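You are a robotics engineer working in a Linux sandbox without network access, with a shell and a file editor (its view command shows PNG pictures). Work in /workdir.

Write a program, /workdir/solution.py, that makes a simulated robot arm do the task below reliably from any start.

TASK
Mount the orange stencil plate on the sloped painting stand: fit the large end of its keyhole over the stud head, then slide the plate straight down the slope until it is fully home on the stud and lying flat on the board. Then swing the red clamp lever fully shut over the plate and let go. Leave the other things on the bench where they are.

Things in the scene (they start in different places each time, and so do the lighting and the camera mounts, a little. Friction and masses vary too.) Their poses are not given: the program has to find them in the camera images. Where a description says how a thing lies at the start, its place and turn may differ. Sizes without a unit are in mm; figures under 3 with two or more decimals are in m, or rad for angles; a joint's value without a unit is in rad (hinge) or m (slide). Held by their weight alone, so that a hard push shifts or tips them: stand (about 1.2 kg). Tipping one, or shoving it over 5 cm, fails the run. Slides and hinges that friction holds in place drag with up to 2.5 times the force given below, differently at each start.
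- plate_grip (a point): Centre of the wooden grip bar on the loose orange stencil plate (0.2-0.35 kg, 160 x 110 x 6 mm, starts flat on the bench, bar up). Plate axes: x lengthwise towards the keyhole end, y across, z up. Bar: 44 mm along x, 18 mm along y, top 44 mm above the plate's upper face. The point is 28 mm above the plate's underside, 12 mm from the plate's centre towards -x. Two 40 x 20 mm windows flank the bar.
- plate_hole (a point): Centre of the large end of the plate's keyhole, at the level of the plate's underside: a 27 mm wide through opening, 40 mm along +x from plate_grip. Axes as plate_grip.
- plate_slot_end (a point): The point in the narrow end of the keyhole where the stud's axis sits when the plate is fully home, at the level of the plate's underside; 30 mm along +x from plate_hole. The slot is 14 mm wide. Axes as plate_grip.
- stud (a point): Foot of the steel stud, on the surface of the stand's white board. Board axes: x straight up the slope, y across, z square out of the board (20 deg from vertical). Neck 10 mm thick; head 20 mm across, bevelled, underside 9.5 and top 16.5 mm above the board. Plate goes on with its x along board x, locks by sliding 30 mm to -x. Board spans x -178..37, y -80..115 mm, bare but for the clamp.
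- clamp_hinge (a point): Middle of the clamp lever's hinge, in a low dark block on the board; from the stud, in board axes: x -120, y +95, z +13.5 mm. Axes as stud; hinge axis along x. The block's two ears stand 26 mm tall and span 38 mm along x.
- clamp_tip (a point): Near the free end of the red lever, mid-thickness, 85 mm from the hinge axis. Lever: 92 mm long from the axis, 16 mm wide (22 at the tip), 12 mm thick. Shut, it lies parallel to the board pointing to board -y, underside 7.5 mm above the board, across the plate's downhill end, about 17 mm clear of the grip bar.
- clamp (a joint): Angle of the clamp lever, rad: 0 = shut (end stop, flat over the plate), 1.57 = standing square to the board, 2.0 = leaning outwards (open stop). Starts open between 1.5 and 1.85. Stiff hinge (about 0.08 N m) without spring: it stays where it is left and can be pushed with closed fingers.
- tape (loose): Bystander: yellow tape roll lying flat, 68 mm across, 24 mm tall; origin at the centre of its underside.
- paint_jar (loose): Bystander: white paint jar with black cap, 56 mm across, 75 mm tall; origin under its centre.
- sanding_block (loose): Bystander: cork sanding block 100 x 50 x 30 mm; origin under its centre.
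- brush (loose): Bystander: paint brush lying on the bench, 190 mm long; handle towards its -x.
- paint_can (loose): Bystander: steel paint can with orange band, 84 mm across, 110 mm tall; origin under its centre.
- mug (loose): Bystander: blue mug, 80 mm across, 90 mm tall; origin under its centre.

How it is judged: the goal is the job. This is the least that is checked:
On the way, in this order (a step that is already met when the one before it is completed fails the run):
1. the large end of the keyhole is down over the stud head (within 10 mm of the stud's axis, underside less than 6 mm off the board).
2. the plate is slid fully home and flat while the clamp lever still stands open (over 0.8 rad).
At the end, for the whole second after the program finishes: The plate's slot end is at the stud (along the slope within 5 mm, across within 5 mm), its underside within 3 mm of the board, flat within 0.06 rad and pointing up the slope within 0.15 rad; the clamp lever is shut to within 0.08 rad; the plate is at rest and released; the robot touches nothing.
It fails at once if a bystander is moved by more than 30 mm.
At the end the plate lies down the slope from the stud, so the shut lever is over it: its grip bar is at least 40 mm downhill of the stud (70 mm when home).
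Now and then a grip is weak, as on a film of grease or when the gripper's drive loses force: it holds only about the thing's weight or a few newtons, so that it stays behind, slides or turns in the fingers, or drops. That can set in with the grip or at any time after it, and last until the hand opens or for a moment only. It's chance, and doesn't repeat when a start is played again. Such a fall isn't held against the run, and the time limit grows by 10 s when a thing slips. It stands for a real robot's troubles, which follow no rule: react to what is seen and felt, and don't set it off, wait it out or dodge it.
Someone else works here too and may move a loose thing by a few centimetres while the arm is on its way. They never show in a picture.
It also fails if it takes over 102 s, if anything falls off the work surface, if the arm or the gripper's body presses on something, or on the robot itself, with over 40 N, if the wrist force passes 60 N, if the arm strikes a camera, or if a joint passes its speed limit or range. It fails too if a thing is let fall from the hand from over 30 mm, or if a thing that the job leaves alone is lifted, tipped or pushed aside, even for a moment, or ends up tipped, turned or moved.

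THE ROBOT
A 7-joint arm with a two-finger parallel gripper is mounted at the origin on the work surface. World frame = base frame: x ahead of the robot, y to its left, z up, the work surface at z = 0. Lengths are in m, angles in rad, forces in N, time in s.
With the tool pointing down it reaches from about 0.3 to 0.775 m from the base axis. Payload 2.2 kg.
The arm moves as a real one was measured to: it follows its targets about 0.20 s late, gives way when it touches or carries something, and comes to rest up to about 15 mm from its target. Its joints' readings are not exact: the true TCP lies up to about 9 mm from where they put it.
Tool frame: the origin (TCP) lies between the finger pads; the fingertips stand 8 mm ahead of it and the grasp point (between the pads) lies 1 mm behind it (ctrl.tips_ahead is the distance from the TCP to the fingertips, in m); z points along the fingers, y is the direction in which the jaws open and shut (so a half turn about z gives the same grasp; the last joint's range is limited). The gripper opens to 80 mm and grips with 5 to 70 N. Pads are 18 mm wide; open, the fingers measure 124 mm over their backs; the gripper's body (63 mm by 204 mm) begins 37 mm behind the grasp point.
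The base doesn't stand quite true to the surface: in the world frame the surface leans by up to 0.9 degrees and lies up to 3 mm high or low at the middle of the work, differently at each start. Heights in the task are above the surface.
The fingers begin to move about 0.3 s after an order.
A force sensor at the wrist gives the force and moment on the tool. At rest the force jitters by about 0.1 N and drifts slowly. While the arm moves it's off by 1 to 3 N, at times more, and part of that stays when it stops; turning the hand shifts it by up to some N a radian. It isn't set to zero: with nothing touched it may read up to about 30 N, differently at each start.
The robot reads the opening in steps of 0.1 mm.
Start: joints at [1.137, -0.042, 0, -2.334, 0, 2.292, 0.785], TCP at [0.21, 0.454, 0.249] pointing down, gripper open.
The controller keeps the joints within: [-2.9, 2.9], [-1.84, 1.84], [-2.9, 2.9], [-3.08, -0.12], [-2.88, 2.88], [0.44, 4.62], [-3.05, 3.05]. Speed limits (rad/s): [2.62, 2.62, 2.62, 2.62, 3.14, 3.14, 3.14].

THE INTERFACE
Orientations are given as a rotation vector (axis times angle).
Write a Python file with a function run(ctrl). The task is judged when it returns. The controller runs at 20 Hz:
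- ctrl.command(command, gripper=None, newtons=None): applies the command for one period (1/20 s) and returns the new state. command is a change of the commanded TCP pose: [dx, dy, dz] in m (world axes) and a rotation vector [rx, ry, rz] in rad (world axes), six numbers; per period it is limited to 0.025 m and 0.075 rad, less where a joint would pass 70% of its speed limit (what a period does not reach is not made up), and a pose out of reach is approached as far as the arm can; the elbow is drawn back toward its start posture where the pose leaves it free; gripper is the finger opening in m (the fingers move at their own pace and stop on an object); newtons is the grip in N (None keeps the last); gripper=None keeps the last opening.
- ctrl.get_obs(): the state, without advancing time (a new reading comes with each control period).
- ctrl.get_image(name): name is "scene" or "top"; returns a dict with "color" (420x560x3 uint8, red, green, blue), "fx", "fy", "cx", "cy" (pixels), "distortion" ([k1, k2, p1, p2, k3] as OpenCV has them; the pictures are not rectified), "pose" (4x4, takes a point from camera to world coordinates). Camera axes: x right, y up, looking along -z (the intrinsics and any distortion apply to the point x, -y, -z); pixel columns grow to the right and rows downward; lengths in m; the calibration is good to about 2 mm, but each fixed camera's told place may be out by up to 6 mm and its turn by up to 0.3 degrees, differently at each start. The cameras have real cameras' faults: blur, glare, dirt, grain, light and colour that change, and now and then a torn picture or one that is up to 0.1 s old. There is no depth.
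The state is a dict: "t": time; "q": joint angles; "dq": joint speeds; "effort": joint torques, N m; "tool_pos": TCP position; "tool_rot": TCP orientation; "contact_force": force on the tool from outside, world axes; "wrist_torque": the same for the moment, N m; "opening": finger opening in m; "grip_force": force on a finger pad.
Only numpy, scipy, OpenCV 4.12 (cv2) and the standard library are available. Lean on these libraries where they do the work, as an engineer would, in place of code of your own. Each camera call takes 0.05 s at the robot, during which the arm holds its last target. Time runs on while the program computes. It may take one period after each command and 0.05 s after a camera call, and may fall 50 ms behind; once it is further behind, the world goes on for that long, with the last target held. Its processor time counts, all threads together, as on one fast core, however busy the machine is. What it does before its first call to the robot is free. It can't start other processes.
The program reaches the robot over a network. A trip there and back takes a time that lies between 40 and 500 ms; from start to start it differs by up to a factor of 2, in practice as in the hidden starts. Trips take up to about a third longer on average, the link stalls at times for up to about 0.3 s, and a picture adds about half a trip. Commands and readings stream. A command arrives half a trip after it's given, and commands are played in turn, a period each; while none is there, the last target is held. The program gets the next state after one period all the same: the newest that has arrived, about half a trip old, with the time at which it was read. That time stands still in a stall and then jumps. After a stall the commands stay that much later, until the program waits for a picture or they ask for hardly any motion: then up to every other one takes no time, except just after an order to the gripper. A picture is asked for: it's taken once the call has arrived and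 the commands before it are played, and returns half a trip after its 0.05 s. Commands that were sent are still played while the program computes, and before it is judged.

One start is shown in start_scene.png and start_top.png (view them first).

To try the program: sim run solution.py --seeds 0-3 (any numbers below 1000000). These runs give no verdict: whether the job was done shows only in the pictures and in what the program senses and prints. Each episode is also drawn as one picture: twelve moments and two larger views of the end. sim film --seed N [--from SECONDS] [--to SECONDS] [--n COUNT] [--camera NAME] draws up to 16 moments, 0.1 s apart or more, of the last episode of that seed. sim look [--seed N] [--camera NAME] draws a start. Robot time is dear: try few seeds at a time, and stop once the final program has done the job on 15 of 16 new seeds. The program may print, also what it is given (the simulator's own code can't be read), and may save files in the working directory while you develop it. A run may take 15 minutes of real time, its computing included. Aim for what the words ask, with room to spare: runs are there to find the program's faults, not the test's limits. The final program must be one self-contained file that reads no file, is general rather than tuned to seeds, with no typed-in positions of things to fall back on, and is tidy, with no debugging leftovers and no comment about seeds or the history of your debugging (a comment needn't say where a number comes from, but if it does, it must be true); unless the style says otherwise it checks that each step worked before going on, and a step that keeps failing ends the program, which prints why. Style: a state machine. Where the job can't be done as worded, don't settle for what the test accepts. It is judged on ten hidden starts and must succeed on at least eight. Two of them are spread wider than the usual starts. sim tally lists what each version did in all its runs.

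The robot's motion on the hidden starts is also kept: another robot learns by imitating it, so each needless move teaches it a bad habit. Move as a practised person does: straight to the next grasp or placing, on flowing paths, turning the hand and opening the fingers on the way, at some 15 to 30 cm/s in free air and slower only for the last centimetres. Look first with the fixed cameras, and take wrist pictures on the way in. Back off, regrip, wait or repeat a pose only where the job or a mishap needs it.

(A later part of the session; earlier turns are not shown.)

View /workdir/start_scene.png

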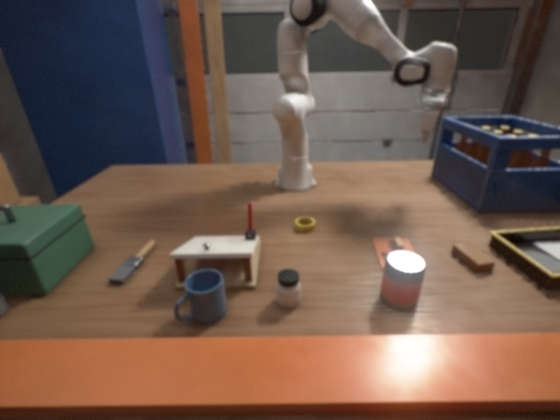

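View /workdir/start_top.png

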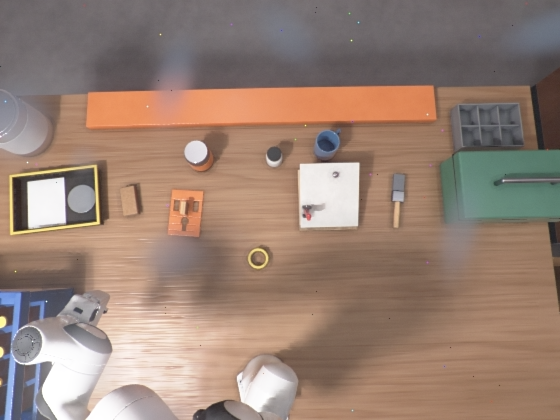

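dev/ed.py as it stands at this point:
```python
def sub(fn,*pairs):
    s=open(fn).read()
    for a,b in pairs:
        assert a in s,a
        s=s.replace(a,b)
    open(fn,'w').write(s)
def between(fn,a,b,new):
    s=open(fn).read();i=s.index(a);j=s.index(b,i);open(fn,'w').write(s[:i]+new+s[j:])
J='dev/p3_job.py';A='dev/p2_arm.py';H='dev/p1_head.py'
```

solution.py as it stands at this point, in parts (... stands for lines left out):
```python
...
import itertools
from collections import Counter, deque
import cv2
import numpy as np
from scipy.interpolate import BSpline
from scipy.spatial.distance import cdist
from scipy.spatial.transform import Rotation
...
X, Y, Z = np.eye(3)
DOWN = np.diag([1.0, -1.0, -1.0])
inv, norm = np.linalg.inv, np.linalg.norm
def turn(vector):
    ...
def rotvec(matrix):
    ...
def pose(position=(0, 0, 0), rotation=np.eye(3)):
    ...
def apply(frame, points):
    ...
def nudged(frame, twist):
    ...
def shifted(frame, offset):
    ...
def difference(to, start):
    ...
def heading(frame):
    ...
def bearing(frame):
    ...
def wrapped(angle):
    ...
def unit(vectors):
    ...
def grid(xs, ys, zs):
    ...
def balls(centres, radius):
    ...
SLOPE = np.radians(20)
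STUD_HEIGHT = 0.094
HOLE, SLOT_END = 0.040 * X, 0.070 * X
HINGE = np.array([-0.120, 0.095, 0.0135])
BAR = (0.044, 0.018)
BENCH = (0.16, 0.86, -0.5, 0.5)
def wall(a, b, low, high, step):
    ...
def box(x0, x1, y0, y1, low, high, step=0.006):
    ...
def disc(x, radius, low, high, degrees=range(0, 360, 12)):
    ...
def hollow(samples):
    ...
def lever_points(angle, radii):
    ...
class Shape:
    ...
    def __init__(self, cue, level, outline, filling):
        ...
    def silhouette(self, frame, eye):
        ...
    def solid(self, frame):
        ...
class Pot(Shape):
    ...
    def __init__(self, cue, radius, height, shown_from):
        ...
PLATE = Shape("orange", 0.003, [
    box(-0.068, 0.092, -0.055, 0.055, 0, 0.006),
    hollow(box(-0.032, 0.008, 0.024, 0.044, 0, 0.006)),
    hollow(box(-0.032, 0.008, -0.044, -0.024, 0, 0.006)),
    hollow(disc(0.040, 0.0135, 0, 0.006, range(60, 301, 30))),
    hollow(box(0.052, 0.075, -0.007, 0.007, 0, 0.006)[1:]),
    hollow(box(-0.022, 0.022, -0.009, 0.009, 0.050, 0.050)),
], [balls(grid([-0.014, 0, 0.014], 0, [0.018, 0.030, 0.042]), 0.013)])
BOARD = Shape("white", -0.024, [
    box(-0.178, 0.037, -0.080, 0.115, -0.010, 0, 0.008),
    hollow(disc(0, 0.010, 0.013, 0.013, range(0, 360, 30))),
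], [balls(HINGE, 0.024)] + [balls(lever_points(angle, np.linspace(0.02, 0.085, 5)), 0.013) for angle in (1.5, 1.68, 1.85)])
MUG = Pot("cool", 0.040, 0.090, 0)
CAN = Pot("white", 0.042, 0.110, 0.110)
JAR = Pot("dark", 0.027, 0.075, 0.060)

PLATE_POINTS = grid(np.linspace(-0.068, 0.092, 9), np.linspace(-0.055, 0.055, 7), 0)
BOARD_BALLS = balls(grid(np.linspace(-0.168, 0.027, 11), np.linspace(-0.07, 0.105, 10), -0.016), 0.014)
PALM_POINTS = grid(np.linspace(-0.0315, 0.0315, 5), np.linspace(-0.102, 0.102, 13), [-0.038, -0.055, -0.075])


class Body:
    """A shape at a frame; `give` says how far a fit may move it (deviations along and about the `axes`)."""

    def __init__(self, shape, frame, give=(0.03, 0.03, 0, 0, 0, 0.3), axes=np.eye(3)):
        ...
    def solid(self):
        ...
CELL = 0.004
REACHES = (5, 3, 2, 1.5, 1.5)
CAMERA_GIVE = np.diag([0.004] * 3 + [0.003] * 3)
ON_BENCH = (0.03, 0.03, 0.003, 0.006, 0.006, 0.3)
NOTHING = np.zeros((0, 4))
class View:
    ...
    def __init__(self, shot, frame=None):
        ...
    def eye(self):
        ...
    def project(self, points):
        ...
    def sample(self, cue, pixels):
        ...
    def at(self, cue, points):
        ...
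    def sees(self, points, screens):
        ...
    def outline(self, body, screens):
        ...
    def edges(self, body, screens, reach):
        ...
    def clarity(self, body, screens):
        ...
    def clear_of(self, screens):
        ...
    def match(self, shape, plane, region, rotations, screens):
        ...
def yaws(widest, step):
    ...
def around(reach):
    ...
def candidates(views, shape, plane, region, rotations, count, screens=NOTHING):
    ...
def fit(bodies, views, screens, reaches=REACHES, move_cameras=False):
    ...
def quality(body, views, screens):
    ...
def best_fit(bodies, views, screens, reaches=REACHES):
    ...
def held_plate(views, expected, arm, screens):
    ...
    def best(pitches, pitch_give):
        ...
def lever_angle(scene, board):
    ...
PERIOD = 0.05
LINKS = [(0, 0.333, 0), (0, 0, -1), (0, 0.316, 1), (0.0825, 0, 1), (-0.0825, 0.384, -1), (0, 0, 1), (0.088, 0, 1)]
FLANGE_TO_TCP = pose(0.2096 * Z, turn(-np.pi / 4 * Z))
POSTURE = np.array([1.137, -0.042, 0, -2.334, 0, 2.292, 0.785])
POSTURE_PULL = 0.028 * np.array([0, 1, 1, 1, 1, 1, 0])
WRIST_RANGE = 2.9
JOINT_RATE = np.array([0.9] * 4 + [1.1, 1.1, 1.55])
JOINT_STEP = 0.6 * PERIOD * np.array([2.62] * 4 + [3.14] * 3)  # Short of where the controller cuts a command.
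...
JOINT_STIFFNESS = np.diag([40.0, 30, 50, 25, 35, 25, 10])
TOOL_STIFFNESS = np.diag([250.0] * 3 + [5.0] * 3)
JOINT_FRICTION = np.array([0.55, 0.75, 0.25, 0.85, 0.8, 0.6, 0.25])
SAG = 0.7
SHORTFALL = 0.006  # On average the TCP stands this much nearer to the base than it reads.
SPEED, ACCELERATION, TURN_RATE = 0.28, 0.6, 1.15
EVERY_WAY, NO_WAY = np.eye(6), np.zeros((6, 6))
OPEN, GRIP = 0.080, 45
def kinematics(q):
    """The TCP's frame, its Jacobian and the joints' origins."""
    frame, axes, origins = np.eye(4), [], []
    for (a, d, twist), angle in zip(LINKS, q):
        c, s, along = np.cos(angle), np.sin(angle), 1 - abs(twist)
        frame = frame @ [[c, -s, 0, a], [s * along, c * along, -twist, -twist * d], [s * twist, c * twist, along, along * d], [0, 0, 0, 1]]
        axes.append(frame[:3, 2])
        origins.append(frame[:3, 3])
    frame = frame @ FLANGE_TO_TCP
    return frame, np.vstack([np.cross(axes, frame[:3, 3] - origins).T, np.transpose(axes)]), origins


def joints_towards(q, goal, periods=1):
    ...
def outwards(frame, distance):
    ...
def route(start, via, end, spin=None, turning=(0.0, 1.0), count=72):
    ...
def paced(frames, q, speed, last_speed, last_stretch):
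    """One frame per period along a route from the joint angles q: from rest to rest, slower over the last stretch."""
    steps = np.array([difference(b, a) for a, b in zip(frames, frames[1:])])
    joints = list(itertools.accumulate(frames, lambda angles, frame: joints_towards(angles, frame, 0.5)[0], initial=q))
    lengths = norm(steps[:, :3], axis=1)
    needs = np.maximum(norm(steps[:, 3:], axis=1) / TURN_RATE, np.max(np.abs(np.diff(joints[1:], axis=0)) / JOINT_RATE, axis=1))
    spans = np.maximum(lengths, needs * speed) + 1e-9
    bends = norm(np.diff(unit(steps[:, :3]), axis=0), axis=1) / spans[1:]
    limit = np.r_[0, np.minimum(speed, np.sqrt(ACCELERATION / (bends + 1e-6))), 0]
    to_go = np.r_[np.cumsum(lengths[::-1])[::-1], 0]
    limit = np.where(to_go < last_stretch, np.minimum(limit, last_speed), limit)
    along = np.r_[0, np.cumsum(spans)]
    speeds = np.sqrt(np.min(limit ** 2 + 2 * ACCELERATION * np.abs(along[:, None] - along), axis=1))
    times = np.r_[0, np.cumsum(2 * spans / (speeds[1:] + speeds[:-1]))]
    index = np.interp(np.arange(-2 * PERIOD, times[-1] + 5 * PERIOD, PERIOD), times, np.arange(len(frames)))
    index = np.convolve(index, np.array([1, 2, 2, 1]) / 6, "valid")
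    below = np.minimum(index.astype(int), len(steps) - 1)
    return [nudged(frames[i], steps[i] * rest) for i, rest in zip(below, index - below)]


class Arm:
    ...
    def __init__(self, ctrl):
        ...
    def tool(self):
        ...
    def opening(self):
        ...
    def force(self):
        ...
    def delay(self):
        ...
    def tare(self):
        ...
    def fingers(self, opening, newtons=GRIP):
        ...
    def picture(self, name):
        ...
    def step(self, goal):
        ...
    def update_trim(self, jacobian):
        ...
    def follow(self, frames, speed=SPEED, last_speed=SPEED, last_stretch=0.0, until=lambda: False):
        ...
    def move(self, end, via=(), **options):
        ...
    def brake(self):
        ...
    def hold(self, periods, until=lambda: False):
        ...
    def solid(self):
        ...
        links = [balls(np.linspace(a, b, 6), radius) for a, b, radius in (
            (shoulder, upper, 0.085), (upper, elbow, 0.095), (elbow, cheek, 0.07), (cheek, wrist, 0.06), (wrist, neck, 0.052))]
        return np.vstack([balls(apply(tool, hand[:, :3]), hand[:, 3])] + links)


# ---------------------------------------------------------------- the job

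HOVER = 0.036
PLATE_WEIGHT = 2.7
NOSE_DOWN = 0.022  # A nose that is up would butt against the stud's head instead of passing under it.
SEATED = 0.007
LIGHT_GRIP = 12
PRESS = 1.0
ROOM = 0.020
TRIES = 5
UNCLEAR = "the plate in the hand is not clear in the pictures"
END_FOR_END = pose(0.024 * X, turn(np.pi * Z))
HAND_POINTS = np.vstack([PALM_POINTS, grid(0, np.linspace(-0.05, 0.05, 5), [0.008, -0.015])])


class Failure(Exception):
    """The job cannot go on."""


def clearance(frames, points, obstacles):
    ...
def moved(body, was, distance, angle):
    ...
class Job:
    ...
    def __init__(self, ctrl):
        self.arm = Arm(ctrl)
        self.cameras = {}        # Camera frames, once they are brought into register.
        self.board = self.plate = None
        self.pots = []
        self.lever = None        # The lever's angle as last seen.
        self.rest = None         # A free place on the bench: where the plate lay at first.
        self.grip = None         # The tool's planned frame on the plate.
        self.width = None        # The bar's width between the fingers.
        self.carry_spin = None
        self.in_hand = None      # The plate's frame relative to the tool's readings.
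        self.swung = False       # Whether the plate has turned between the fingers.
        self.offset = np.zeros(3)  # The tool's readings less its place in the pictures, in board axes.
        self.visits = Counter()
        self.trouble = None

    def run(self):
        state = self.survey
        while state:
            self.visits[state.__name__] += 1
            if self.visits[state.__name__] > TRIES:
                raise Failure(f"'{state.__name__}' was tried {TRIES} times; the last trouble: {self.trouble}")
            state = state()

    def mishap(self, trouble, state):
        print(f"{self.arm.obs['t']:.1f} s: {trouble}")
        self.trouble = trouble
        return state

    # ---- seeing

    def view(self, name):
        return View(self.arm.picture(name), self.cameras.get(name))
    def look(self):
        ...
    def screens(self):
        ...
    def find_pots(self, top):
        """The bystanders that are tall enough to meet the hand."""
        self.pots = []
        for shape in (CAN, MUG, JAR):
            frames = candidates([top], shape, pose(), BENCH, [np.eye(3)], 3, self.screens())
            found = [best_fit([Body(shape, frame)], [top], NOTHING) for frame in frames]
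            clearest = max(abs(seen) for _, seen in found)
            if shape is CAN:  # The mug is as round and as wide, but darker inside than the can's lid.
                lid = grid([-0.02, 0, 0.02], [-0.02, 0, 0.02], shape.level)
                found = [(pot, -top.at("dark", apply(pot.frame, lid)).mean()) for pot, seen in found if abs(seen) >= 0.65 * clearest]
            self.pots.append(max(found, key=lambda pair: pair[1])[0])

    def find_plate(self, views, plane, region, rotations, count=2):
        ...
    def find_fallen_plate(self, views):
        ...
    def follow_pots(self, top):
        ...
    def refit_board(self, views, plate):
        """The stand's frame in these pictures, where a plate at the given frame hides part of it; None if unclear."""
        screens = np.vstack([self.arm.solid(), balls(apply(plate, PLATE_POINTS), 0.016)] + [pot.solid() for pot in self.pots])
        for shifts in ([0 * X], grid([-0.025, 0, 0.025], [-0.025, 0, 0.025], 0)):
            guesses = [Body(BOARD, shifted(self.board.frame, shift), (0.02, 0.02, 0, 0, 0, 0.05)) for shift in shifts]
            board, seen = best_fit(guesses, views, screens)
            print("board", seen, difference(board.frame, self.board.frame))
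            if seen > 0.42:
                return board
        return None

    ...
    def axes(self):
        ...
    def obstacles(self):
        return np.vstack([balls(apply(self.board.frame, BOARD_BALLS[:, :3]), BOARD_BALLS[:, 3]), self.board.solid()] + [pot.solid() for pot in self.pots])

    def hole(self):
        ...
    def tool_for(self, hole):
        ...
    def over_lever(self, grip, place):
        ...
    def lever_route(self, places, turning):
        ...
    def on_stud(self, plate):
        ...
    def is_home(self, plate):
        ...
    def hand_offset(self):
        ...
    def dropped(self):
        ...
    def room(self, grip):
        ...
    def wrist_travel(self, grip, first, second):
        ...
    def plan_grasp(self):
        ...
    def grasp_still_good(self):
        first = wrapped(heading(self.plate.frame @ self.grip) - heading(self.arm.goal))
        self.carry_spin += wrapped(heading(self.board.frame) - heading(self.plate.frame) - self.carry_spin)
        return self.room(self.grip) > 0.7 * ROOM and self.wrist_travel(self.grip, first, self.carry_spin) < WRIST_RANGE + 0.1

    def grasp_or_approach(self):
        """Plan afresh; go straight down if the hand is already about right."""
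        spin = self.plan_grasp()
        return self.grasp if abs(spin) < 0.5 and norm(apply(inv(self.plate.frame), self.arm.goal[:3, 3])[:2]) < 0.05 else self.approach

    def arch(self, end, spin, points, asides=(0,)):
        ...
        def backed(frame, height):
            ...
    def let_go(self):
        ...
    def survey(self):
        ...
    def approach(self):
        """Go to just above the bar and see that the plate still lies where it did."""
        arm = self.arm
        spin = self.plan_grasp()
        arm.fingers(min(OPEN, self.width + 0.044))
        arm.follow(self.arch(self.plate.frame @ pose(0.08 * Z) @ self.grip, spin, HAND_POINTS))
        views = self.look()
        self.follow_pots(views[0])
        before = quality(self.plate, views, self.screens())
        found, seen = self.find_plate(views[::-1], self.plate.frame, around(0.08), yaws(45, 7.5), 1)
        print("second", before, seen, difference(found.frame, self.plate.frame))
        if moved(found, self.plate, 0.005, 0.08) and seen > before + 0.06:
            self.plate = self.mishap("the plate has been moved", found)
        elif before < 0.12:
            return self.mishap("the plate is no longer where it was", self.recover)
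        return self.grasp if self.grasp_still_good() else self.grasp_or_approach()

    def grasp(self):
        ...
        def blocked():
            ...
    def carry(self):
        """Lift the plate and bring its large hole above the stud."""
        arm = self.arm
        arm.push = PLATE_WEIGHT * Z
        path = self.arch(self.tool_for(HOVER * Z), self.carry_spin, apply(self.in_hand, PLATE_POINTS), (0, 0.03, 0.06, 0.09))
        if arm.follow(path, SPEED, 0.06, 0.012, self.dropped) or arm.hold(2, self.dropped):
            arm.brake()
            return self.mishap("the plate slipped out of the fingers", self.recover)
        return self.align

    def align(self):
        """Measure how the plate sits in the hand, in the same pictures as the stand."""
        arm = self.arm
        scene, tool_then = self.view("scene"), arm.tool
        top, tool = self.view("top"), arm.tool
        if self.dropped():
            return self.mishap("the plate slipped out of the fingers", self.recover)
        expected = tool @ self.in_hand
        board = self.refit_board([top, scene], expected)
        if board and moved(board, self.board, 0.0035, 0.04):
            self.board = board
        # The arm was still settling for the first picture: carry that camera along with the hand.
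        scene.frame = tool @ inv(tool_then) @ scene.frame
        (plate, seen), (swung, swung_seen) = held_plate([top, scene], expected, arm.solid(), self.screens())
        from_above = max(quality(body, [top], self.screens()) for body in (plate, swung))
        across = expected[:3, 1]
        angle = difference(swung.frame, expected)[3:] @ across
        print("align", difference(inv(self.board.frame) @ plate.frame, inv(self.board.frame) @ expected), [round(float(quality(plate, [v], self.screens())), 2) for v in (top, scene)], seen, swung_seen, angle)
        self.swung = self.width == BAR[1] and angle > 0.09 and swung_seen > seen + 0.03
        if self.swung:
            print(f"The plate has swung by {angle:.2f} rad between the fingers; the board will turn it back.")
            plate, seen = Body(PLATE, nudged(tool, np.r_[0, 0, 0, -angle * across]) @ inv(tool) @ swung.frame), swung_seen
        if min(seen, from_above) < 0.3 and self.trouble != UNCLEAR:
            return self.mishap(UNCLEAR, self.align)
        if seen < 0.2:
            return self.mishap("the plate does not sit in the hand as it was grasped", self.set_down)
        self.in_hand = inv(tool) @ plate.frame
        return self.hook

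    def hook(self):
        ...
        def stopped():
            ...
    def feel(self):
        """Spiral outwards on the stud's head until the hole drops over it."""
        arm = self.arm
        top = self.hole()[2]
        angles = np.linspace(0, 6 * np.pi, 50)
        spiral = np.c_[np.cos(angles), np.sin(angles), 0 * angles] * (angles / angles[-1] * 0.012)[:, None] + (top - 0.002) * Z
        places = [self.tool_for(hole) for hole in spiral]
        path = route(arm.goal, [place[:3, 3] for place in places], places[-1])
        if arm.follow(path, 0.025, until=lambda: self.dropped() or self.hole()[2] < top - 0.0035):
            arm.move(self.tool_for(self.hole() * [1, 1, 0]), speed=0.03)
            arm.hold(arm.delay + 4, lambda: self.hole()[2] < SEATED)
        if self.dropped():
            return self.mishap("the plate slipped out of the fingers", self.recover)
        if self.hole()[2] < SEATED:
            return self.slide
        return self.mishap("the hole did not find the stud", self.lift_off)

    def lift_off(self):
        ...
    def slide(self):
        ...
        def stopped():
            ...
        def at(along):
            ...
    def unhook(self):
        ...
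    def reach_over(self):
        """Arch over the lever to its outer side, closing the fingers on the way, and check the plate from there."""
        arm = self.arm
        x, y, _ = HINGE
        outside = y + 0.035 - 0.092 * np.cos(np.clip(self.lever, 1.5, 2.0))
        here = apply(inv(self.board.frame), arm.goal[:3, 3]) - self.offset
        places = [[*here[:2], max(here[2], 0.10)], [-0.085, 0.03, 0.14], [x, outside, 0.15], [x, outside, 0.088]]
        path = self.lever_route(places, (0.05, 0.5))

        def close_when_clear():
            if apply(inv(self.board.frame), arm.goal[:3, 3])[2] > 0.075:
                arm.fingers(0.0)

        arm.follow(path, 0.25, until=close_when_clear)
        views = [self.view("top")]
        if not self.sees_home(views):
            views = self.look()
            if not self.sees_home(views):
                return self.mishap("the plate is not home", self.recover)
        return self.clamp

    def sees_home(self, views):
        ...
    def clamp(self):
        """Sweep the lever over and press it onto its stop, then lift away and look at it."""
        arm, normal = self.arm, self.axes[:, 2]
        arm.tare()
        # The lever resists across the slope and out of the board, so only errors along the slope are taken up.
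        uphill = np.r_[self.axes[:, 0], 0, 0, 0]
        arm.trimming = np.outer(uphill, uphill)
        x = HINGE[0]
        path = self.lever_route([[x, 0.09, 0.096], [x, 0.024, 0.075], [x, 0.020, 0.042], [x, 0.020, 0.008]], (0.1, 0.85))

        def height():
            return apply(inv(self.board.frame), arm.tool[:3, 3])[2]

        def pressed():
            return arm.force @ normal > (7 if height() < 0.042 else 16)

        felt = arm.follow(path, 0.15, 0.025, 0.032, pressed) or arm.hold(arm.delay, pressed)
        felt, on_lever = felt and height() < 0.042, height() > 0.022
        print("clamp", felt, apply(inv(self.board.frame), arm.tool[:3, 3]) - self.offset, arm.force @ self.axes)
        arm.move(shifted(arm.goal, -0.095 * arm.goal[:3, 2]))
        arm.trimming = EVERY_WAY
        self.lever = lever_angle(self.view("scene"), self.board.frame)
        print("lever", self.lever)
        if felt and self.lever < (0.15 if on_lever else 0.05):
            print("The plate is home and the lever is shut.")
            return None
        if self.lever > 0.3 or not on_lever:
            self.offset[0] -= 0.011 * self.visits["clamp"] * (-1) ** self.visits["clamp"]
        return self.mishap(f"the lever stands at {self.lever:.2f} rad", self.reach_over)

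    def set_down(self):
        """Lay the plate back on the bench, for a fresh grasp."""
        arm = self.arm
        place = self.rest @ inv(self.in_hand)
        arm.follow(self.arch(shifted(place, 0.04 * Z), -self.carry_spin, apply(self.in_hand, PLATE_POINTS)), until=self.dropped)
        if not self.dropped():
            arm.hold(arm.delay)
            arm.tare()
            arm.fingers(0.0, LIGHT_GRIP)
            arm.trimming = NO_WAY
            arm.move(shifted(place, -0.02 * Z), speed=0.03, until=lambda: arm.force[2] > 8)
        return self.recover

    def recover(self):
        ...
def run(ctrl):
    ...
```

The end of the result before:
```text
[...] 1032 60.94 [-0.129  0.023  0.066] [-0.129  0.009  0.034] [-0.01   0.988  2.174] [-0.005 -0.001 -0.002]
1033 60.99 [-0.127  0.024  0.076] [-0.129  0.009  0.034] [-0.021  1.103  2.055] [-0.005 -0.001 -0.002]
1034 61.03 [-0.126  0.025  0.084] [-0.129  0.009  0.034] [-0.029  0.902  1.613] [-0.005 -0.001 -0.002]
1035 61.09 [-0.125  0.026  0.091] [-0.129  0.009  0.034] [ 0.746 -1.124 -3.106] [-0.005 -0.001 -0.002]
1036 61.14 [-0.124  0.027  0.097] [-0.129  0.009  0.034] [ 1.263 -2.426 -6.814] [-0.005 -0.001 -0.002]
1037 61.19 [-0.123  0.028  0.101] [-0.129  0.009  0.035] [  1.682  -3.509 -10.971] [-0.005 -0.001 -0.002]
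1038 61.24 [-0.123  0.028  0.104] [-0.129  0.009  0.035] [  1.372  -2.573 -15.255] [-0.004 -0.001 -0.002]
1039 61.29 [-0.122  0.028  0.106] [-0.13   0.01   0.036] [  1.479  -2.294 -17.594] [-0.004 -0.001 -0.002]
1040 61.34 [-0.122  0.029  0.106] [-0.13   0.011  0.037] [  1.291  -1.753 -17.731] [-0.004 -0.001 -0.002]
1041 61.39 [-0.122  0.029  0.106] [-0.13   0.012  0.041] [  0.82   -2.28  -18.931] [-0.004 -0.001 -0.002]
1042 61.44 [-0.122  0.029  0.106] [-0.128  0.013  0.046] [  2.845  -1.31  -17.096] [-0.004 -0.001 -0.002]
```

```bash
cd /workdir && cat > /tmp/chk.py <<'E'
import pickle,numpy as np,glob,sys
sys.path.insert(0,'.')
import solution as S
np.set_printoptions(precision=3,suppress=True,linewidth=200)
for s in range(16,41):
    try: L=pickle.load(open(f'data/run_{s}.pkl','rb'))
    except Exception as e: continue
    ev=L['ev']
    ks=[i for i,e in enumerate(ev) if e[0]=='clamp']
    if not ks: continue
    k=ks[0]
    B=L['end']['board']; Bi=np.linalg.inv(B)
    i=ev[k][1]
    pics=[p for p in L['pics'] if p[3]==i]
    snap=pics[0][4]
    f=lambda j:(np.array(L['steps'][j][3]['contact_force']))@B[:3,:3]
    P=np.array([S.apply(Bi,S.outwards(S.pose(L['steps'][j][3]['tool_pos']),-S.SHORTFALL)[:3,3])-snap['offset'] for j in range(ev[k-1][1],i+6)])
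    G=np.array([S.apply(Bi,L['steps'][j][0][:3,3])-snap['offset'] for j in range(ev[k-1][1],i+1)])
    levs=[round(float(S.lever_angle(S.View(p[1],snap['cameras']['scene']),B)),2) for p in L['pics'] if p[0]=='scene' and p[3]<=i]
    top=np.argmax(G[:,2]); yg=np.interp(-0.116,-G[top:,2],G[top:,1])
    print(s,round(snap['lever'],2),levs,'end',P[-1],'goal',G[-1],'y at z=.116',round(yg,3),'F',f(i+3)-f(i-6),'off',snap['offset'])
E
python /tmp/chk.py
```

```text
16 1.78 [1.78, 1.78, 1.78] end [-0.122  0.149  0.084] goal [-0.12   0.149  0.088] y at z=.116 0.143 F [-0.745 -1.161 -0.312] off [ 0.006 -0.    -0.   ]
17 1.54 [1.54, 1.56, 1.56] end [-0.124  0.123  0.087] goal [-0.118  0.127  0.088] y at z=.116 0.123 F [-0.545  0.647  1.508] off [ 0.006  0.002 -0.   ]
18 1.5 [1.52, 1.52, 1.52] end [-0.121  0.124  0.085] goal [-0.119  0.124  0.088] y at z=.116 0.119 F [-1.707  0.266 -0.456] off [ 0.004 -0.004 -0.   ]
19 1.92 [1.92, 1.92, 1.92] end [-0.121  0.163  0.085] goal [-0.12   0.161  0.088] y at z=.116 0.155 F [ 0.959  0.45  -0.862] off [-0.    -0.004  0.   ]
20 1.64 [1.64, 1.64, 1.64] end [-0.122  0.137  0.085] goal [-0.12   0.136  0.088] y at z=.116 0.131 F [-1.079  1.37   1.486] off [ 0.005  0.001 -0.   ]
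21 1.62 [1.62, 1.62, 1.62, 1.62, 1.62] end [-0.122  0.135  0.087] goal [-0.12   0.134  0.088] y at z=.116 0.129 F [ 1.075  0.761 -1.09 ] off [-0.001 -0.005 -0.   ]
22 1.7 [1.7, 1.7, 1.7] end [-0.121  0.143  0.087] goal [-0.12   0.142  0.088] y at z=.116 0.137 F [ 1.053 -1.913  0.36 ] off [ 0.001 -0.004  0.   ]
23 1.62 [1.62, 1.62, 1.62] end [-0.123  0.135  0.087] goal [-0.12   0.134  0.088] y at z=.116 0.129 F [-1.661 -1.2    0.498] off [-0.003  0.001  0.   ]
24 1.78 [1.78, 1.78, 1.78] end [-0.121  0.15   0.085] goal [-0.12   0.149  0.088] y at z=.116 0.143 F [-1.316 -0.51   0.022] off [ 0.002 -0.007  0.   ]
25 1.54 [1.54, 1.54, 1.54, 1.54, 1.54] end [-0.121  0.128  0.084] goal [-0.119  0.127  0.088] y at z=.116 0.122 F [-0.504 -2.178 -1.026] off [0.001 0.001 0.   ]
26 1.64 [1.64, 1.64, 1.64, 1.64, 1.64] end [-0.123  0.14   0.085] goal [-0.12   0.137  0.088] y at z=.116 0.132 F [-0.4    0.212 -0.916] off [ 0.005 -0.004 -0.   ]
27 1.86 [1.86, 1.86, 1.86, 1.86, 1.86] end [-0.12   0.156  0.087] goal [-0.119  0.156  0.088] y at z=.116 0.149 F [ 0.106 -0.745 -0.312] off [-0.    -0.003  0.   ]
28 1.78 [1.76, 1.76, 1.76, 1.76, 1.76] end [-0.122  0.148  0.086] goal [-0.12   0.148  0.088] y at z=.116 0.143 F [ 1.594  0.34  -0.837] off [-0.    -0.004  0.   ]
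29 1.5 [1.5, 1.5, 1.5, 1.5, 1.5] end [-0.121  0.123  0.086] goal [-0.12   0.123  0.088] y at z=.116 0.119 F [ 0.079 -0.149 -1.168] off [-0.003  0.     0.   ]
30 1.7 [1.7, 1.72, 1.7, 1.7] end [-0.118  0.139  0.085] goal [-0.12   0.142  0.088] y at z=.116 0.136 F [ 0.864  1.181 -0.397] off [0. 0. 0.]
31 1.58 [1.58, 1.58, 1.58, 1.56, 1.56, 1.58] end [-0.123  0.131  0.087] goal [-0.12   0.13   0.088] y at z=.116 0.126 F [0.827 1.454 0.121] off [ 0.    -0.001  0.   ]
32 1.66 [1.66, 1.66, 1.66, 1.66, 1.66] end [-0.121  0.139  0.086] goal [-0.119  0.138  0.088] y at z=.116 0.133 F [-1.515  1.083 -0.139] off [ 0.    -0.008  0.   ]
33 1.66 [1.66, 1.66, 1.66] end [-0.12   0.139  0.082] goal [-0.116  0.139  0.087] y at z=.116 0.133 F [-1.563 -0.471 -2.553] off [-0.    -0.001 -0.   ]
34 1.8 [1.82, 1.82, 1.82] end [-0.12   0.149  0.085] goal [-0.118  0.15   0.087] y at z=.116 0.145 F [-1.173 -0.004 -0.882] off [-0.     0.009  0.   ]
35 1.78 [1.78, 1.78, 1.78] end [-0.123  0.149  0.084] goal [-0.121  0.149  0.088] y at z=.116 0.143 F [0.575 1.268 0.252] off [ 0.002 -0.003 -0.   ]
36 1.48 [1.48, 1.48, 1.46] end [-0.122  0.122  0.085] goal [-0.119  0.123  0.088] y at z=.116 0.118 F [-0.627  0.111 -0.201] off [-0.012 -0.001  0.   ]
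37 1.46 [1.58, 1.56, 1.58, 1.58, 1.56, 1.58] end [-0.128  0.123  0.124] goal [-0.134  0.129  0.093] y at z=.116 0.126 F [-1.434  4.791 25.716] off [-0.003 -0.01  -0.   ]
38 1.64 [1.64, 1.64, 1.68] end [-0.122  0.137  0.086] goal [-0.12   0.136  0.088] y at z=.116 0.131 F [-0.469 -2.445 -1.257] off [-0.004  0.003  0.   ]
39 1.8 [1.78, 1.78, 1.78] end [-0.123  0.151  0.083] goal [-0.119  0.15   0.088] y at z=.116 0.145 F [-0.445  0.609  0.471] off [-0.005 -0.002  0.   ]
40 1.54 [1.54, 1.54, 1.54] end [-0.121  0.127  0.086] goal [-0.12   0.126  0.088] y at z=.116 0.122 F [ 2.356 -1.057 -2.415] off [ 0.014 -0.    -0.   ]
```

```bash
cd /workdir && ls dev; tail -n 30 dev/inj_*.py; python - <<'E'
import pickle,numpy as np,sys
sys.path.insert(0,'.')
import solution as S
np.set_printoptions(precision=4,suppress=True,linewidth=200)
L=pickle.load(open('data/run_37.pkl','rb'))
B=L['end']['board']
for p in L['pics']:
    sn=p[4]
    if sn['board'] is not None: print(p[0],round(p[2]['t'],1),S.difference(sn['board'],B),sn['lever'],sn['offset'])
E
```

```text
R.pkl
arm.py
arm2.py
cap.py
ed.py
go.sh
grab.py
id.py
id2.py
id3.py
ik.py
inhand.py
inj_a.py
inj_b.py
inj_base.py
inj_c.py
inj_d.py
inj_e.py
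inj_f.py
inj_h.py
inj_i.py
kin.py
logged.py
mS.png
mT.png
mock.py
mont.py
out.txt
p.png
p1_head.py
p2_arm.py
p3_job.py
pa.py
plot.py
pots.py
q.png
r.png
rect.py
show.py
t1.py
t2.py
vis.py
wrap.py
z.png
==> dev/inj_a.py <==

_carry, _al, _sl, _st, _dr = Job.carry, Job.align, Job.slide, Arm.step, Job.dropped
INJ = {'n': None}
def _fire(arm):
    print('INJECT drop', arm.goal[:3, 3]); arm.fingers(JOB[0].width + 0.012); INJ['n'] = 0
def _st2(self, goal):
    j = JOB[0]; state = LOG['ev'][-1][0]
    if INJ['n'] is None and TRIGGER(j, state, goal): _fire(self)
    elif INJ['n'] is not None: INJ['n'] += 1
    _st(self, goal)
Arm.step = _st2
Job.dropped = lambda self: _dr(self) or (INJ['n'] is not None and INJ['n'] > 13 and self.visits['recover'] == 0)
def dist(j, goal): return norm(difference(goal, j.board.frame)[:2])
TRIGGER = lambda j, state, goal: state=='carry' and goal[2,3]>0.14

==> dev/inj_b.py <==

_carry, _al, _sl, _st, _dr = Job.carry, Job.align, Job.slide, Arm.step, Job.dropped
INJ = {'n': None}
def _fire(arm):
    print('INJECT drop', arm.goal[:3, 3]); arm.fingers(JOB[0].width + 0.012); INJ['n'] = 0
def _st2(self, goal):
    j = JOB[0]; state = LOG['ev'][-1][0]
    if INJ['n'] is None and TRIGGER(j, state, goal): _fire(self)
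    elif INJ['n'] is not None: INJ['n'] += 1
    _st(self, goal)
Arm.step = _st2
Job.dropped = lambda self: _dr(self) or (INJ['n'] is not None and INJ['n'] > 13 and self.visits['recover'] == 0)
def dist(j, goal): return norm(difference(goal, j.board.frame)[:2])
TRIGGER = lambda j, state, goal: state=='carry' and dist(j,goal)<0.16

==> dev/inj_base.py <==

_carry, _al, _sl, _st, _dr = Job.carry, Job.align, Job.slide, Arm.step, Job.dropped
INJ = {'n': None}
def _fire(arm):
    print('INJECT drop', arm.goal[:3, 3]); arm.fingers(JOB[0].width + 0.012); INJ['n'] = 0
def _st2(self, goal):
    j = JOB[0]; state = LOG['ev'][-1][0]
    if INJ['n'] is None and TRIGGER(j, state, goal): _fire(self)
    elif INJ['n'] is not None: INJ['n'] += 1
    _st(self, goal)
Arm.step = _st2
Job.dropped = lambda self: _dr(self) or (INJ['n'] is not None and INJ['n'] > 13 and self.visits['recover'] == 0)
def dist(j, goal): return norm(difference(goal, j.board.frame)[:2])

==> dev/inj_c.py <==

_carry, _al, _sl, _st, _dr = Job.carry, Job.align, Job.slide, Arm.step, Job.dropped
INJ = {'n': None}
def _fire(arm):
    print('INJECT drop', arm.goal[:3, 3]); arm.fingers(JOB[0].width + 0.012); INJ['n'] = 0
def _st2(self, goal):
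    j = JOB[0]; state = LOG['ev'][-1][0]
    if INJ['n'] is None and TRIGGER(j, state, goal): _fire(self)
    elif INJ['n'] is not None: INJ['n'] += 1
    _st(self, goal)
Arm.step = _st2
Job.dropped = lambda self: _dr(self) or (INJ['n'] is not None and INJ['n'] > 13 and self.visits['recover'] == 0)
def dist(j, goal): return norm(difference(goal, j.board.frame)[:2])
TRIGGER = lambda j, state, goal: state=='hook'

==> dev/inj_d.py <==

_hk = Job.hook
def hook(self):
    if self.visits['hook'] == 1:
        a = np.random.default_rng().uniform(0, 6.28); print('INJECT error', a)
        self.in_hand = self.in_hand @ pose([0.009 * np.cos(a), 0.009 * np.sin(a), 0])
    return _hk(self)
Job.hook = hook

==> dev/inj_e.py <==

_room = Job.room
Job.room = lambda self, grip: _room(self, grip) if abs(grip[0, 1]) > 0.5 else 0.001

==> dev/inj_f.py <==

_gr, _ca = Job.grasp, Job.carry
def grasp(self):
    if self.visits['grasp'] == 1:
        keep = self.grip; self.grip = shifted(keep, -0.014 * X); r = _gr(self); self.grip = keep; self.in_hand[:3, 3] = inv(keep)[:3, 3]; return r
    return _gr(self)
def carry(self):
    if self.visits['carry'] == 1: self.arm.fingers(0.0, 5)
    r = _ca(self); self.arm.fingers(0.0); self.arm.hold(1); return r
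Job.grasp, Job.carry = grasp, carry

==> dev/inj_h.py <==

_carry, _al, _sl, _st, _dr = Job.carry, Job.align, Job.slide, Arm.step, Job.dropped
INJ = {'n': None}
def _fire(arm):
    print('INJECT drop', arm.goal[:3, 3]); arm.fingers(JOB[0].width + 0.012); INJ['n'] = 0
def _st2(self, goal):
    j = JOB[0]; state = LOG['ev'][-1][0]
    if INJ['n'] is None and TRIGGER(j, state, goal): _fire(self)
    elif INJ['n'] is not None: INJ['n'] += 1
    _st(self, goal)
Arm.step = _st2
Job.dropped = lambda self: _dr(self) or (INJ['n'] is not None and INJ['n'] > 13 and self.visits['recover'] == 0)
def dist(j, goal): return norm(difference(goal, j.board.frame)[:2])
TRIGGER = lambda j, state, goal: state=='carry' and dist(j,goal)<0.085

==> dev/inj_i.py <==

_hk = Job.hook
def hook(self):
    if self.visits['hook'] <= 2:
        print('INJECT error'); self.in_hand = self.in_hand @ pose([0.0, 0.022, 0])
    return _hk(self)
Job.hook = hook
scene 4.8 [-0.0162  0.0018  0.     -0.      0.     -0.0113] 1.4600000000000002 [0. 0. 0.]
top 5.4 [-0.0162  0.0018  0.     -0.      0.     -0.0113] 1.4600000000000002 [0. 0. 0.]
scene 12.0 [-0.0162  0.0018  0.     -0.      0.     -0.0113] 1.4600000000000002 [0. 0. 0.]
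top 12.5 [-0.0162  0.0018  0.     -0.      0.     -0.0113] 1.4600000000000002 [0. 0. 0.]
scene 23.1 [-0.0162  0.0018  0.     -0.      0.     -0.0113] 1.4600000000000002 [0. 0. 0.]
top 23.6 [-0.0162  0.0018  0.     -0.      0.     -0.0113] 1.4600000000000002 [0. 0. 0.]
scene 42.1 [-0.0162  0.0018  0.     -0.      0.     -0.0113] 1.4600000000000002 [0. 0. 0.]
top 42.6 [-0.0162  0.0018  0.     -0.      0.     -0.0113] 1.4600000000000002 [0. 0. 0.]
scene 50.0 [-0.0163  0.0018  0.     -0.      0.     -0.0122] 1.4600000000000002 [0. 0. 0.]
top 50.5 [-0.0163  0.0018  0.     -0.      0.     -0.0122] 1.4600000000000002 [0. 0. 0.]
top 57.1 [-0.0163  0.0018  0.     -0.      0.     -0.0122] 1.4600000000000002 [-0.003  -0.0101 -0.    ]
scene 62.0 [-0.0164  0.0018  0.     -0.      0.     -0.0159] 1.4600000000000002 [-0.003  -0.0101 -0.    ]
top 64.1 [-0.0164  0.0018  0.     -0.      0.     -0.0159] -0.1 [-0.003  -0.0101 -0.    ]
scene 67.7 [0. 0. 0. 0. 0. 0.] -0.1 [-0.003  -0.0101 -0.    ]
```

```bash
cd /workdir && cp dev/p3_job.py dev/p3_job_debug.py && python - <<'E'
import sys,re
sys.path.insert(0,'dev')
from ed import *
s=open(J).read()
s=re.sub(r'^\s*print\("(survey|grasp|arch|second|grasped|board|align|hook|slide|home|seen|clamp|lever|fallen)",.*\n','',s,flags=re.M)
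open(J,'w').write(s)
sub(J,
("outside = y + 0.035 - 0.092","outside = y + 0.041 - 0.092"),
("[x, outside, 0.15], [x, outside, 0.088]]","[x, outside + 0.008, 0.155], [x, outside, 0.088]]"),
('''    def mishap(self, trouble, state):
        print(f"{self.arm.obs['t']:.1f} s: {trouble}")
        self.trouble = trouble
''','''    def note(self, event):
        print(f"{self.arm.obs['t']:.1f} s: {event}")

    def mishap(self, trouble, state):
        self.note(trouble)
        self.trouble = trouble
'''),
('''            self.plate = self.mishap("the plate has been moved", found)
''','''            self.note("the plate has been moved")
            self.plate = found
'''),
('print(f"The plate has swung by {angle:.2f} rad between the fingers; the board will turn it back.")','self.note(f"the plate has swung by {angle:.2f} rad between the fingers; the board will turn it back")'),
('print("The plate is home and the lever is shut.")','self.note("the plate is home and the lever is shut")'),
('''                found = [(pot, -top.at("dark", apply(pot.frame, lid)).mean()) for pot, seen in found if abs(seen) >= 0.65 * clearest]
''','''                found = [(pot, -top.at("dark", apply(pot.frame, lid)).mean())
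                         for pot, seen in found if abs(seen) >= 0.65 * clearest]
'''),
('''        return np.vstack([balls(apply(self.board.frame, BOARD_BALLS[:, :3]), BOARD_BALLS[:, 3]), self.board.solid()] + [pot.solid() for pot in self.pots])
''','''        slab = balls(apply(self.board.frame, BOARD_POINTS), 0.014)
        return np.vstack([slab, self.board.solid()] + [pot.solid() for pot in self.pots])
'''),
('''        return self.grasp if abs(spin) < 0.5 and norm(apply(inv(self.plate.frame), self.arm.goal[:3, 3])[:2]) < 0.05 else self.approach
''','''        beside = norm(apply(inv(self.plate.frame), self.arm.goal[:3, 3])[:2])
        return self.grasp if abs(spin) < 0.5 and beside < 0.05 else self.approach
'''),
('''        return self.room(self.grip) > 0.7 * ROOM and self.wrist_travel(self.grip, first, self.carry_spin) < WRIST_RANGE + 0.1
''','''        travel = self.wrist_travel(self.grip, first, self.carry_spin)
        return self.room(self.grip) > 0.7 * ROOM and travel < WRIST_RANGE + 0.1
'''),
('''            plate, seen = Body(PLATE, nudged(tool, np.r_[0, 0, 0, -angle * across]) @ inv(tool) @ swung.frame), swung_seen
''','''            turned_back = nudged(tool, np.r_[0, 0, 0, -angle * across]) @ inv(tool) @ swung.frame
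            plate, seen = Body(PLATE, turned_back), swung_seen
'''),
('''        spiral = np.c_[np.cos(angles), np.sin(angles), 0 * angles] * (angles / angles[-1] * 0.012)[:, None] + (top - 0.002) * Z
''','''        radii = np.linspace(0, 0.012, len(angles))
        spiral = np.c_[radii * np.cos(angles), radii * np.sin(angles), np.full(len(angles), top - 0.002)]
'''),
('''        arm.follow(self.arch(shifted(place, 0.04 * Z), -self.carry_spin, apply(self.in_hand, PLATE_POINTS)), until=self.dropped)
''','''        path = self.arch(shifted(place, 0.04 * Z), -self.carry_spin, apply(self.in_hand, PLATE_POINTS))
        arm.follow(path, until=self.dropped)
'''),
('''        path = self.arch(self.tool_for(HOVER * Z), self.carry_spin, apply(self.in_hand, PLATE_POINTS), (0, 0.03, 0.06, 0.09))
''','''        points = apply(self.in_hand, PLATE_POINTS)
        path = self.arch(self.tool_for(HOVER * Z), self.carry_spin, points, asides=(0, 0.03, 0.06, 0.09))
'''),
('''        screens = np.vstack([self.arm.solid(), balls(apply(plate, PLATE_POINTS), 0.016)] + [pot.solid() for pot in self.pots])
''','''        cover = balls(apply(plate, PLATE_POINTS), 0.016)
        screens = np.vstack([self.arm.solid(), cover] + [pot.solid() for pot in self.pots])
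'''),
('''UNCLEAR = "the plate in the hand is not clear in the pictures"
''','''UNCLEAR = "the plate in the hand is not clear in the pictures"
SLIPPED = "the plate slipped out of the fingers"
'''),
('self.mishap("the plate slipped out of the fingers"','self.mishap(SLIPPED'),
('''HOVER = 0.036
PLATE_WEIGHT = 2.7
''','''HOVER = 0.036  # The hole's height above the board when the plate is measured in the hand.
PLATE_WEIGHT = 2.7
'''),
("SEATED = 0.007\n","SEATED = 0.007  # A hole below this height is down over the stud's head.\n"),
("ROOM = 0.020\n","ROOM = 0.020  # The gap wanted between the palm and tall things.\n"),
("        self.carry_spin = None\n","        self.carry_spin = None   # The hand's turn from the grasp to the stand.\n"),
('''        if self.lever > 0.3 or not on_lever:
''','''        if self.lever > 0.3 or not on_lever:  # The fingers missed it: try further up or down the slope.
'''),
)
sub(H,("BOARD_BALLS = balls(grid(np.linspace(-0.168, 0.027, 11), np.linspace(-0.07, 0.105, 10), -0.016), 0.014)","BOARD_POINTS = grid(np.linspace(-0.168, 0.027, 11), np.linspace(-0.07, 0.105, 10), -0.016)"))
sub(A,('''        frame = frame @ [[c, -s, 0, a], [s * along, c * along, -twist, -twist * d], [s * twist, c * twist, along, along * d], [0, 0, 0, 1]]
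''','''        frame = frame @ [[c, -s, 0, a],
                         [s * along, c * along, -twist, -twist * d],
                         [s * twist, c * twist, along, along * d],
                         [0, 0, 0, 1]]
'''),
('''    needs = np.maximum(norm(steps[:, 3:], axis=1) / TURN_RATE, np.max(np.abs(np.diff(joints[1:], axis=0)) / JOINT_RATE, axis=1))
''','''    joint_times = np.abs(np.diff(joints[1:], axis=0)) / JOINT_RATE
    needs = np.maximum(norm(steps[:, 3:], axis=1) / TURN_RATE, joint_times.max(axis=1))
'''))
E
cat dev/p1_head.py dev/p2_arm.py dev/p3_job.py > solution.py
grep -n "print(" solution.py; awk 'length>122{print FILENAME":"NR": "length}' solution.py; python -m pyflakes solution.py 2>&1 | head; grep -n -B3 -A1 -- "^# -------" solution.py; wc -l solution.py; grep -n BOARD_BALLS -r dev/*.py | grep -v "logged\|debug"; cat dev/mock.py | head -60
```

```text
652:        print(f"{self.arm.obs['t']:.1f} s: {event}")
1181:        print("Stopped:", failure)
solution.py:141: 125
solution.py:158: 123
solution.py:213: 123
solution.py:252: 124
solution.py:360: 123
solution.py:364: 130
solution.py:432: 123
solution.py:590: 127
solution.py:687: 124
solution.py:699: 126
solution.py:802: 126
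16-
17-cv2.setNumThreads(1)
18-
19:# ---------------------------------------------------------------- geometry
20-
--
80-    return np.c_[centres, np.broadcast_to(radius, len(centres))]
81-
82-
83:# ---------------------------------------------------------------- the things
84-# The plate's frame lies on its underside below the grip point, the board's at the stud's foot.
--
176-        return self.shape.solid(self.frame)
177-
178-
179:# ---------------------------------------------------------------- vision
180-
--
378-    return angles[np.argmax(redness.mean(axis=2) @ [1, -0.5, -0.5])]
379-
380-
381:# ---------------------------------------------------------------- the arm
382-
--
591-        return np.vstack([balls(apply(tool, hand[:, :3]), hand[:, 3])] + links)
592-
593-
594:# ---------------------------------------------------------------- the job
595-
1181 solution.py
import sys,io,contextlib;sys.path[:0]=['dev','.']
from solution import *
import solution
from multiprocessing import Pool
LIM=np.array([2.62]*4+[3.14]*3)
class C:
    def __init__(s): s.q=POSTURE.copy();s.T=kinematics(s.q)[0];s.Q=deque([s.q]*10,maxlen=10);s.t=0;s.log=[];s.ph=0;s.cut=0
    def get_obs(s):
        q=s.Q[0];T=kinematics(q)[0];return dict(t=s.t,q=q,tool_pos=T[:3,3],tool_rot=rotvec(T[:3,:3]),contact_force=np.zeros(3),opening=.018)
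    def command(s,c,**k):
        g=nudged(s.T,c);q=joints_towards(s.q,g)[0];q=joints_towards(q,g,0)[0];d=q-s.q;k=max(1,*np.abs(d)/(LIM*.035));s.cut+=k>1
        s.q=s.q+d/k;s.T=kinematics(s.q)[0] if k>1 else g;s.Q.append(s.q);s.t+=.05;s.log.append((s.ph,s.q,np.abs(d/k/.05/LIM).max()));return s.get_obs()
solution.JOINT_FRICTION=np.zeros(7);solution.SAG=0
def one(seed):
    r=np.random.default_rng(seed);c=C();j=Job(c);a=j.arm;a.trips=[.2];sd=r.choice([-1,1])
    j.board=Body(BOARD,pose([r.uniform(.45,.69),sd*r.uniform(.12,.35),.094],turn(r.uniform(-.35,.35)*Z)@turn(-SLOPE*Y)))
    j.plate=Body(PLATE,pose([r.uniform(.36,.66),-sd*r.uniform(.11,.36),0],turn(r.uniform(-np.pi,np.pi)*Z)));j.lever=1.7
    with contextlib.redirect_stdout(io.StringIO()):
        try: spin=j.plan_grasp()
        except Failure: return seed,None
        pred=j.wrist_travel(j.grip,spin,j.carry_spin)
        a.follow(j.arch(j.plate.frame@pose(.08*Z)@j.grip,spin,HAND_POINTS));a.move(j.plate.frame@j.grip,speed=.1);a.hold(15);j.in_hand=inv(j.grip);c.ph=1
        p=j.arch(j.tool_for(HOVER*Z),j.carry_spin,apply(j.in_hand,PLATE_POINTS),(0,.03,.06));a.follow(p,SPEED,.06,.012);a.hold(2);c.ph=2
        e=norm(difference(c.T,outwards(a.goal,SHORTFALL))[:3])
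        a.move(j.tool_for(0*Z),speed=.025);a.move(j.tool_for(-.03*X),speed=.015);a.hold(6);c.ph=3
        x=HINGE[0];here=apply(inv(j.board.frame),a.goal[:3,3])
        a.follow(j.lever_route([[*here[:2],.1],[-.085,.03,.14],[x,.145,.15],[x,.145,.088]],(.05,.5)),.25);c.ph=4
        a.follow(j.lever_route([[x,.09,.096],[x,.024,.075],[x,.02,.042],[x,.02,.02]],(.1,.85)),.15,.025,.02);a.move(shifted(a.goal,-.095*a.goal[:3,2]))
    ph=np.array([l[0] for l in c.log]);Q=np.array([l[1] for l in c.log]);v=np.array([l[2] for l in c.log])
    return seed,dict(b=j.board.frame[:2,3].round(2),psi=round(heading(j.board.frame),2),ends=j.width>.03,spin=round(spin,1),cs=round(j.carry_spin,1),pred=round(pred,2),q7=np.abs(Q[:,6]).max().round(2),q3=np.abs(Q[:,2]).max().round(2),v=[float(v[ph==k].max().round(2)) for k in range(5)],cut=int(c.cut),e=round(e*1e3,1),h=p[:,2,3].max().round(2),t=round(c.t,1))
if __name__=='__main__':
    R=Pool(4).map(one,range(160));print('none',[s for s,r in R if r is None]);R=[r for s,r in R if r]
    for r in R:
        if r['cut'] or r['q7']>2.95 or r['q3']>1 or r['ends'] or abs(r['cs'])>3.7 or r['e']>8: print(' '.join('%s=%s'%kv for kv in r.items()))
    for k in ('h','t','q3','q7'):print(k,np.percentile([r[k] for r in R],[10,50,90,100]))
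    print(np.percentile([r['v'] for r in R],[50,90,100],axis=0))
```

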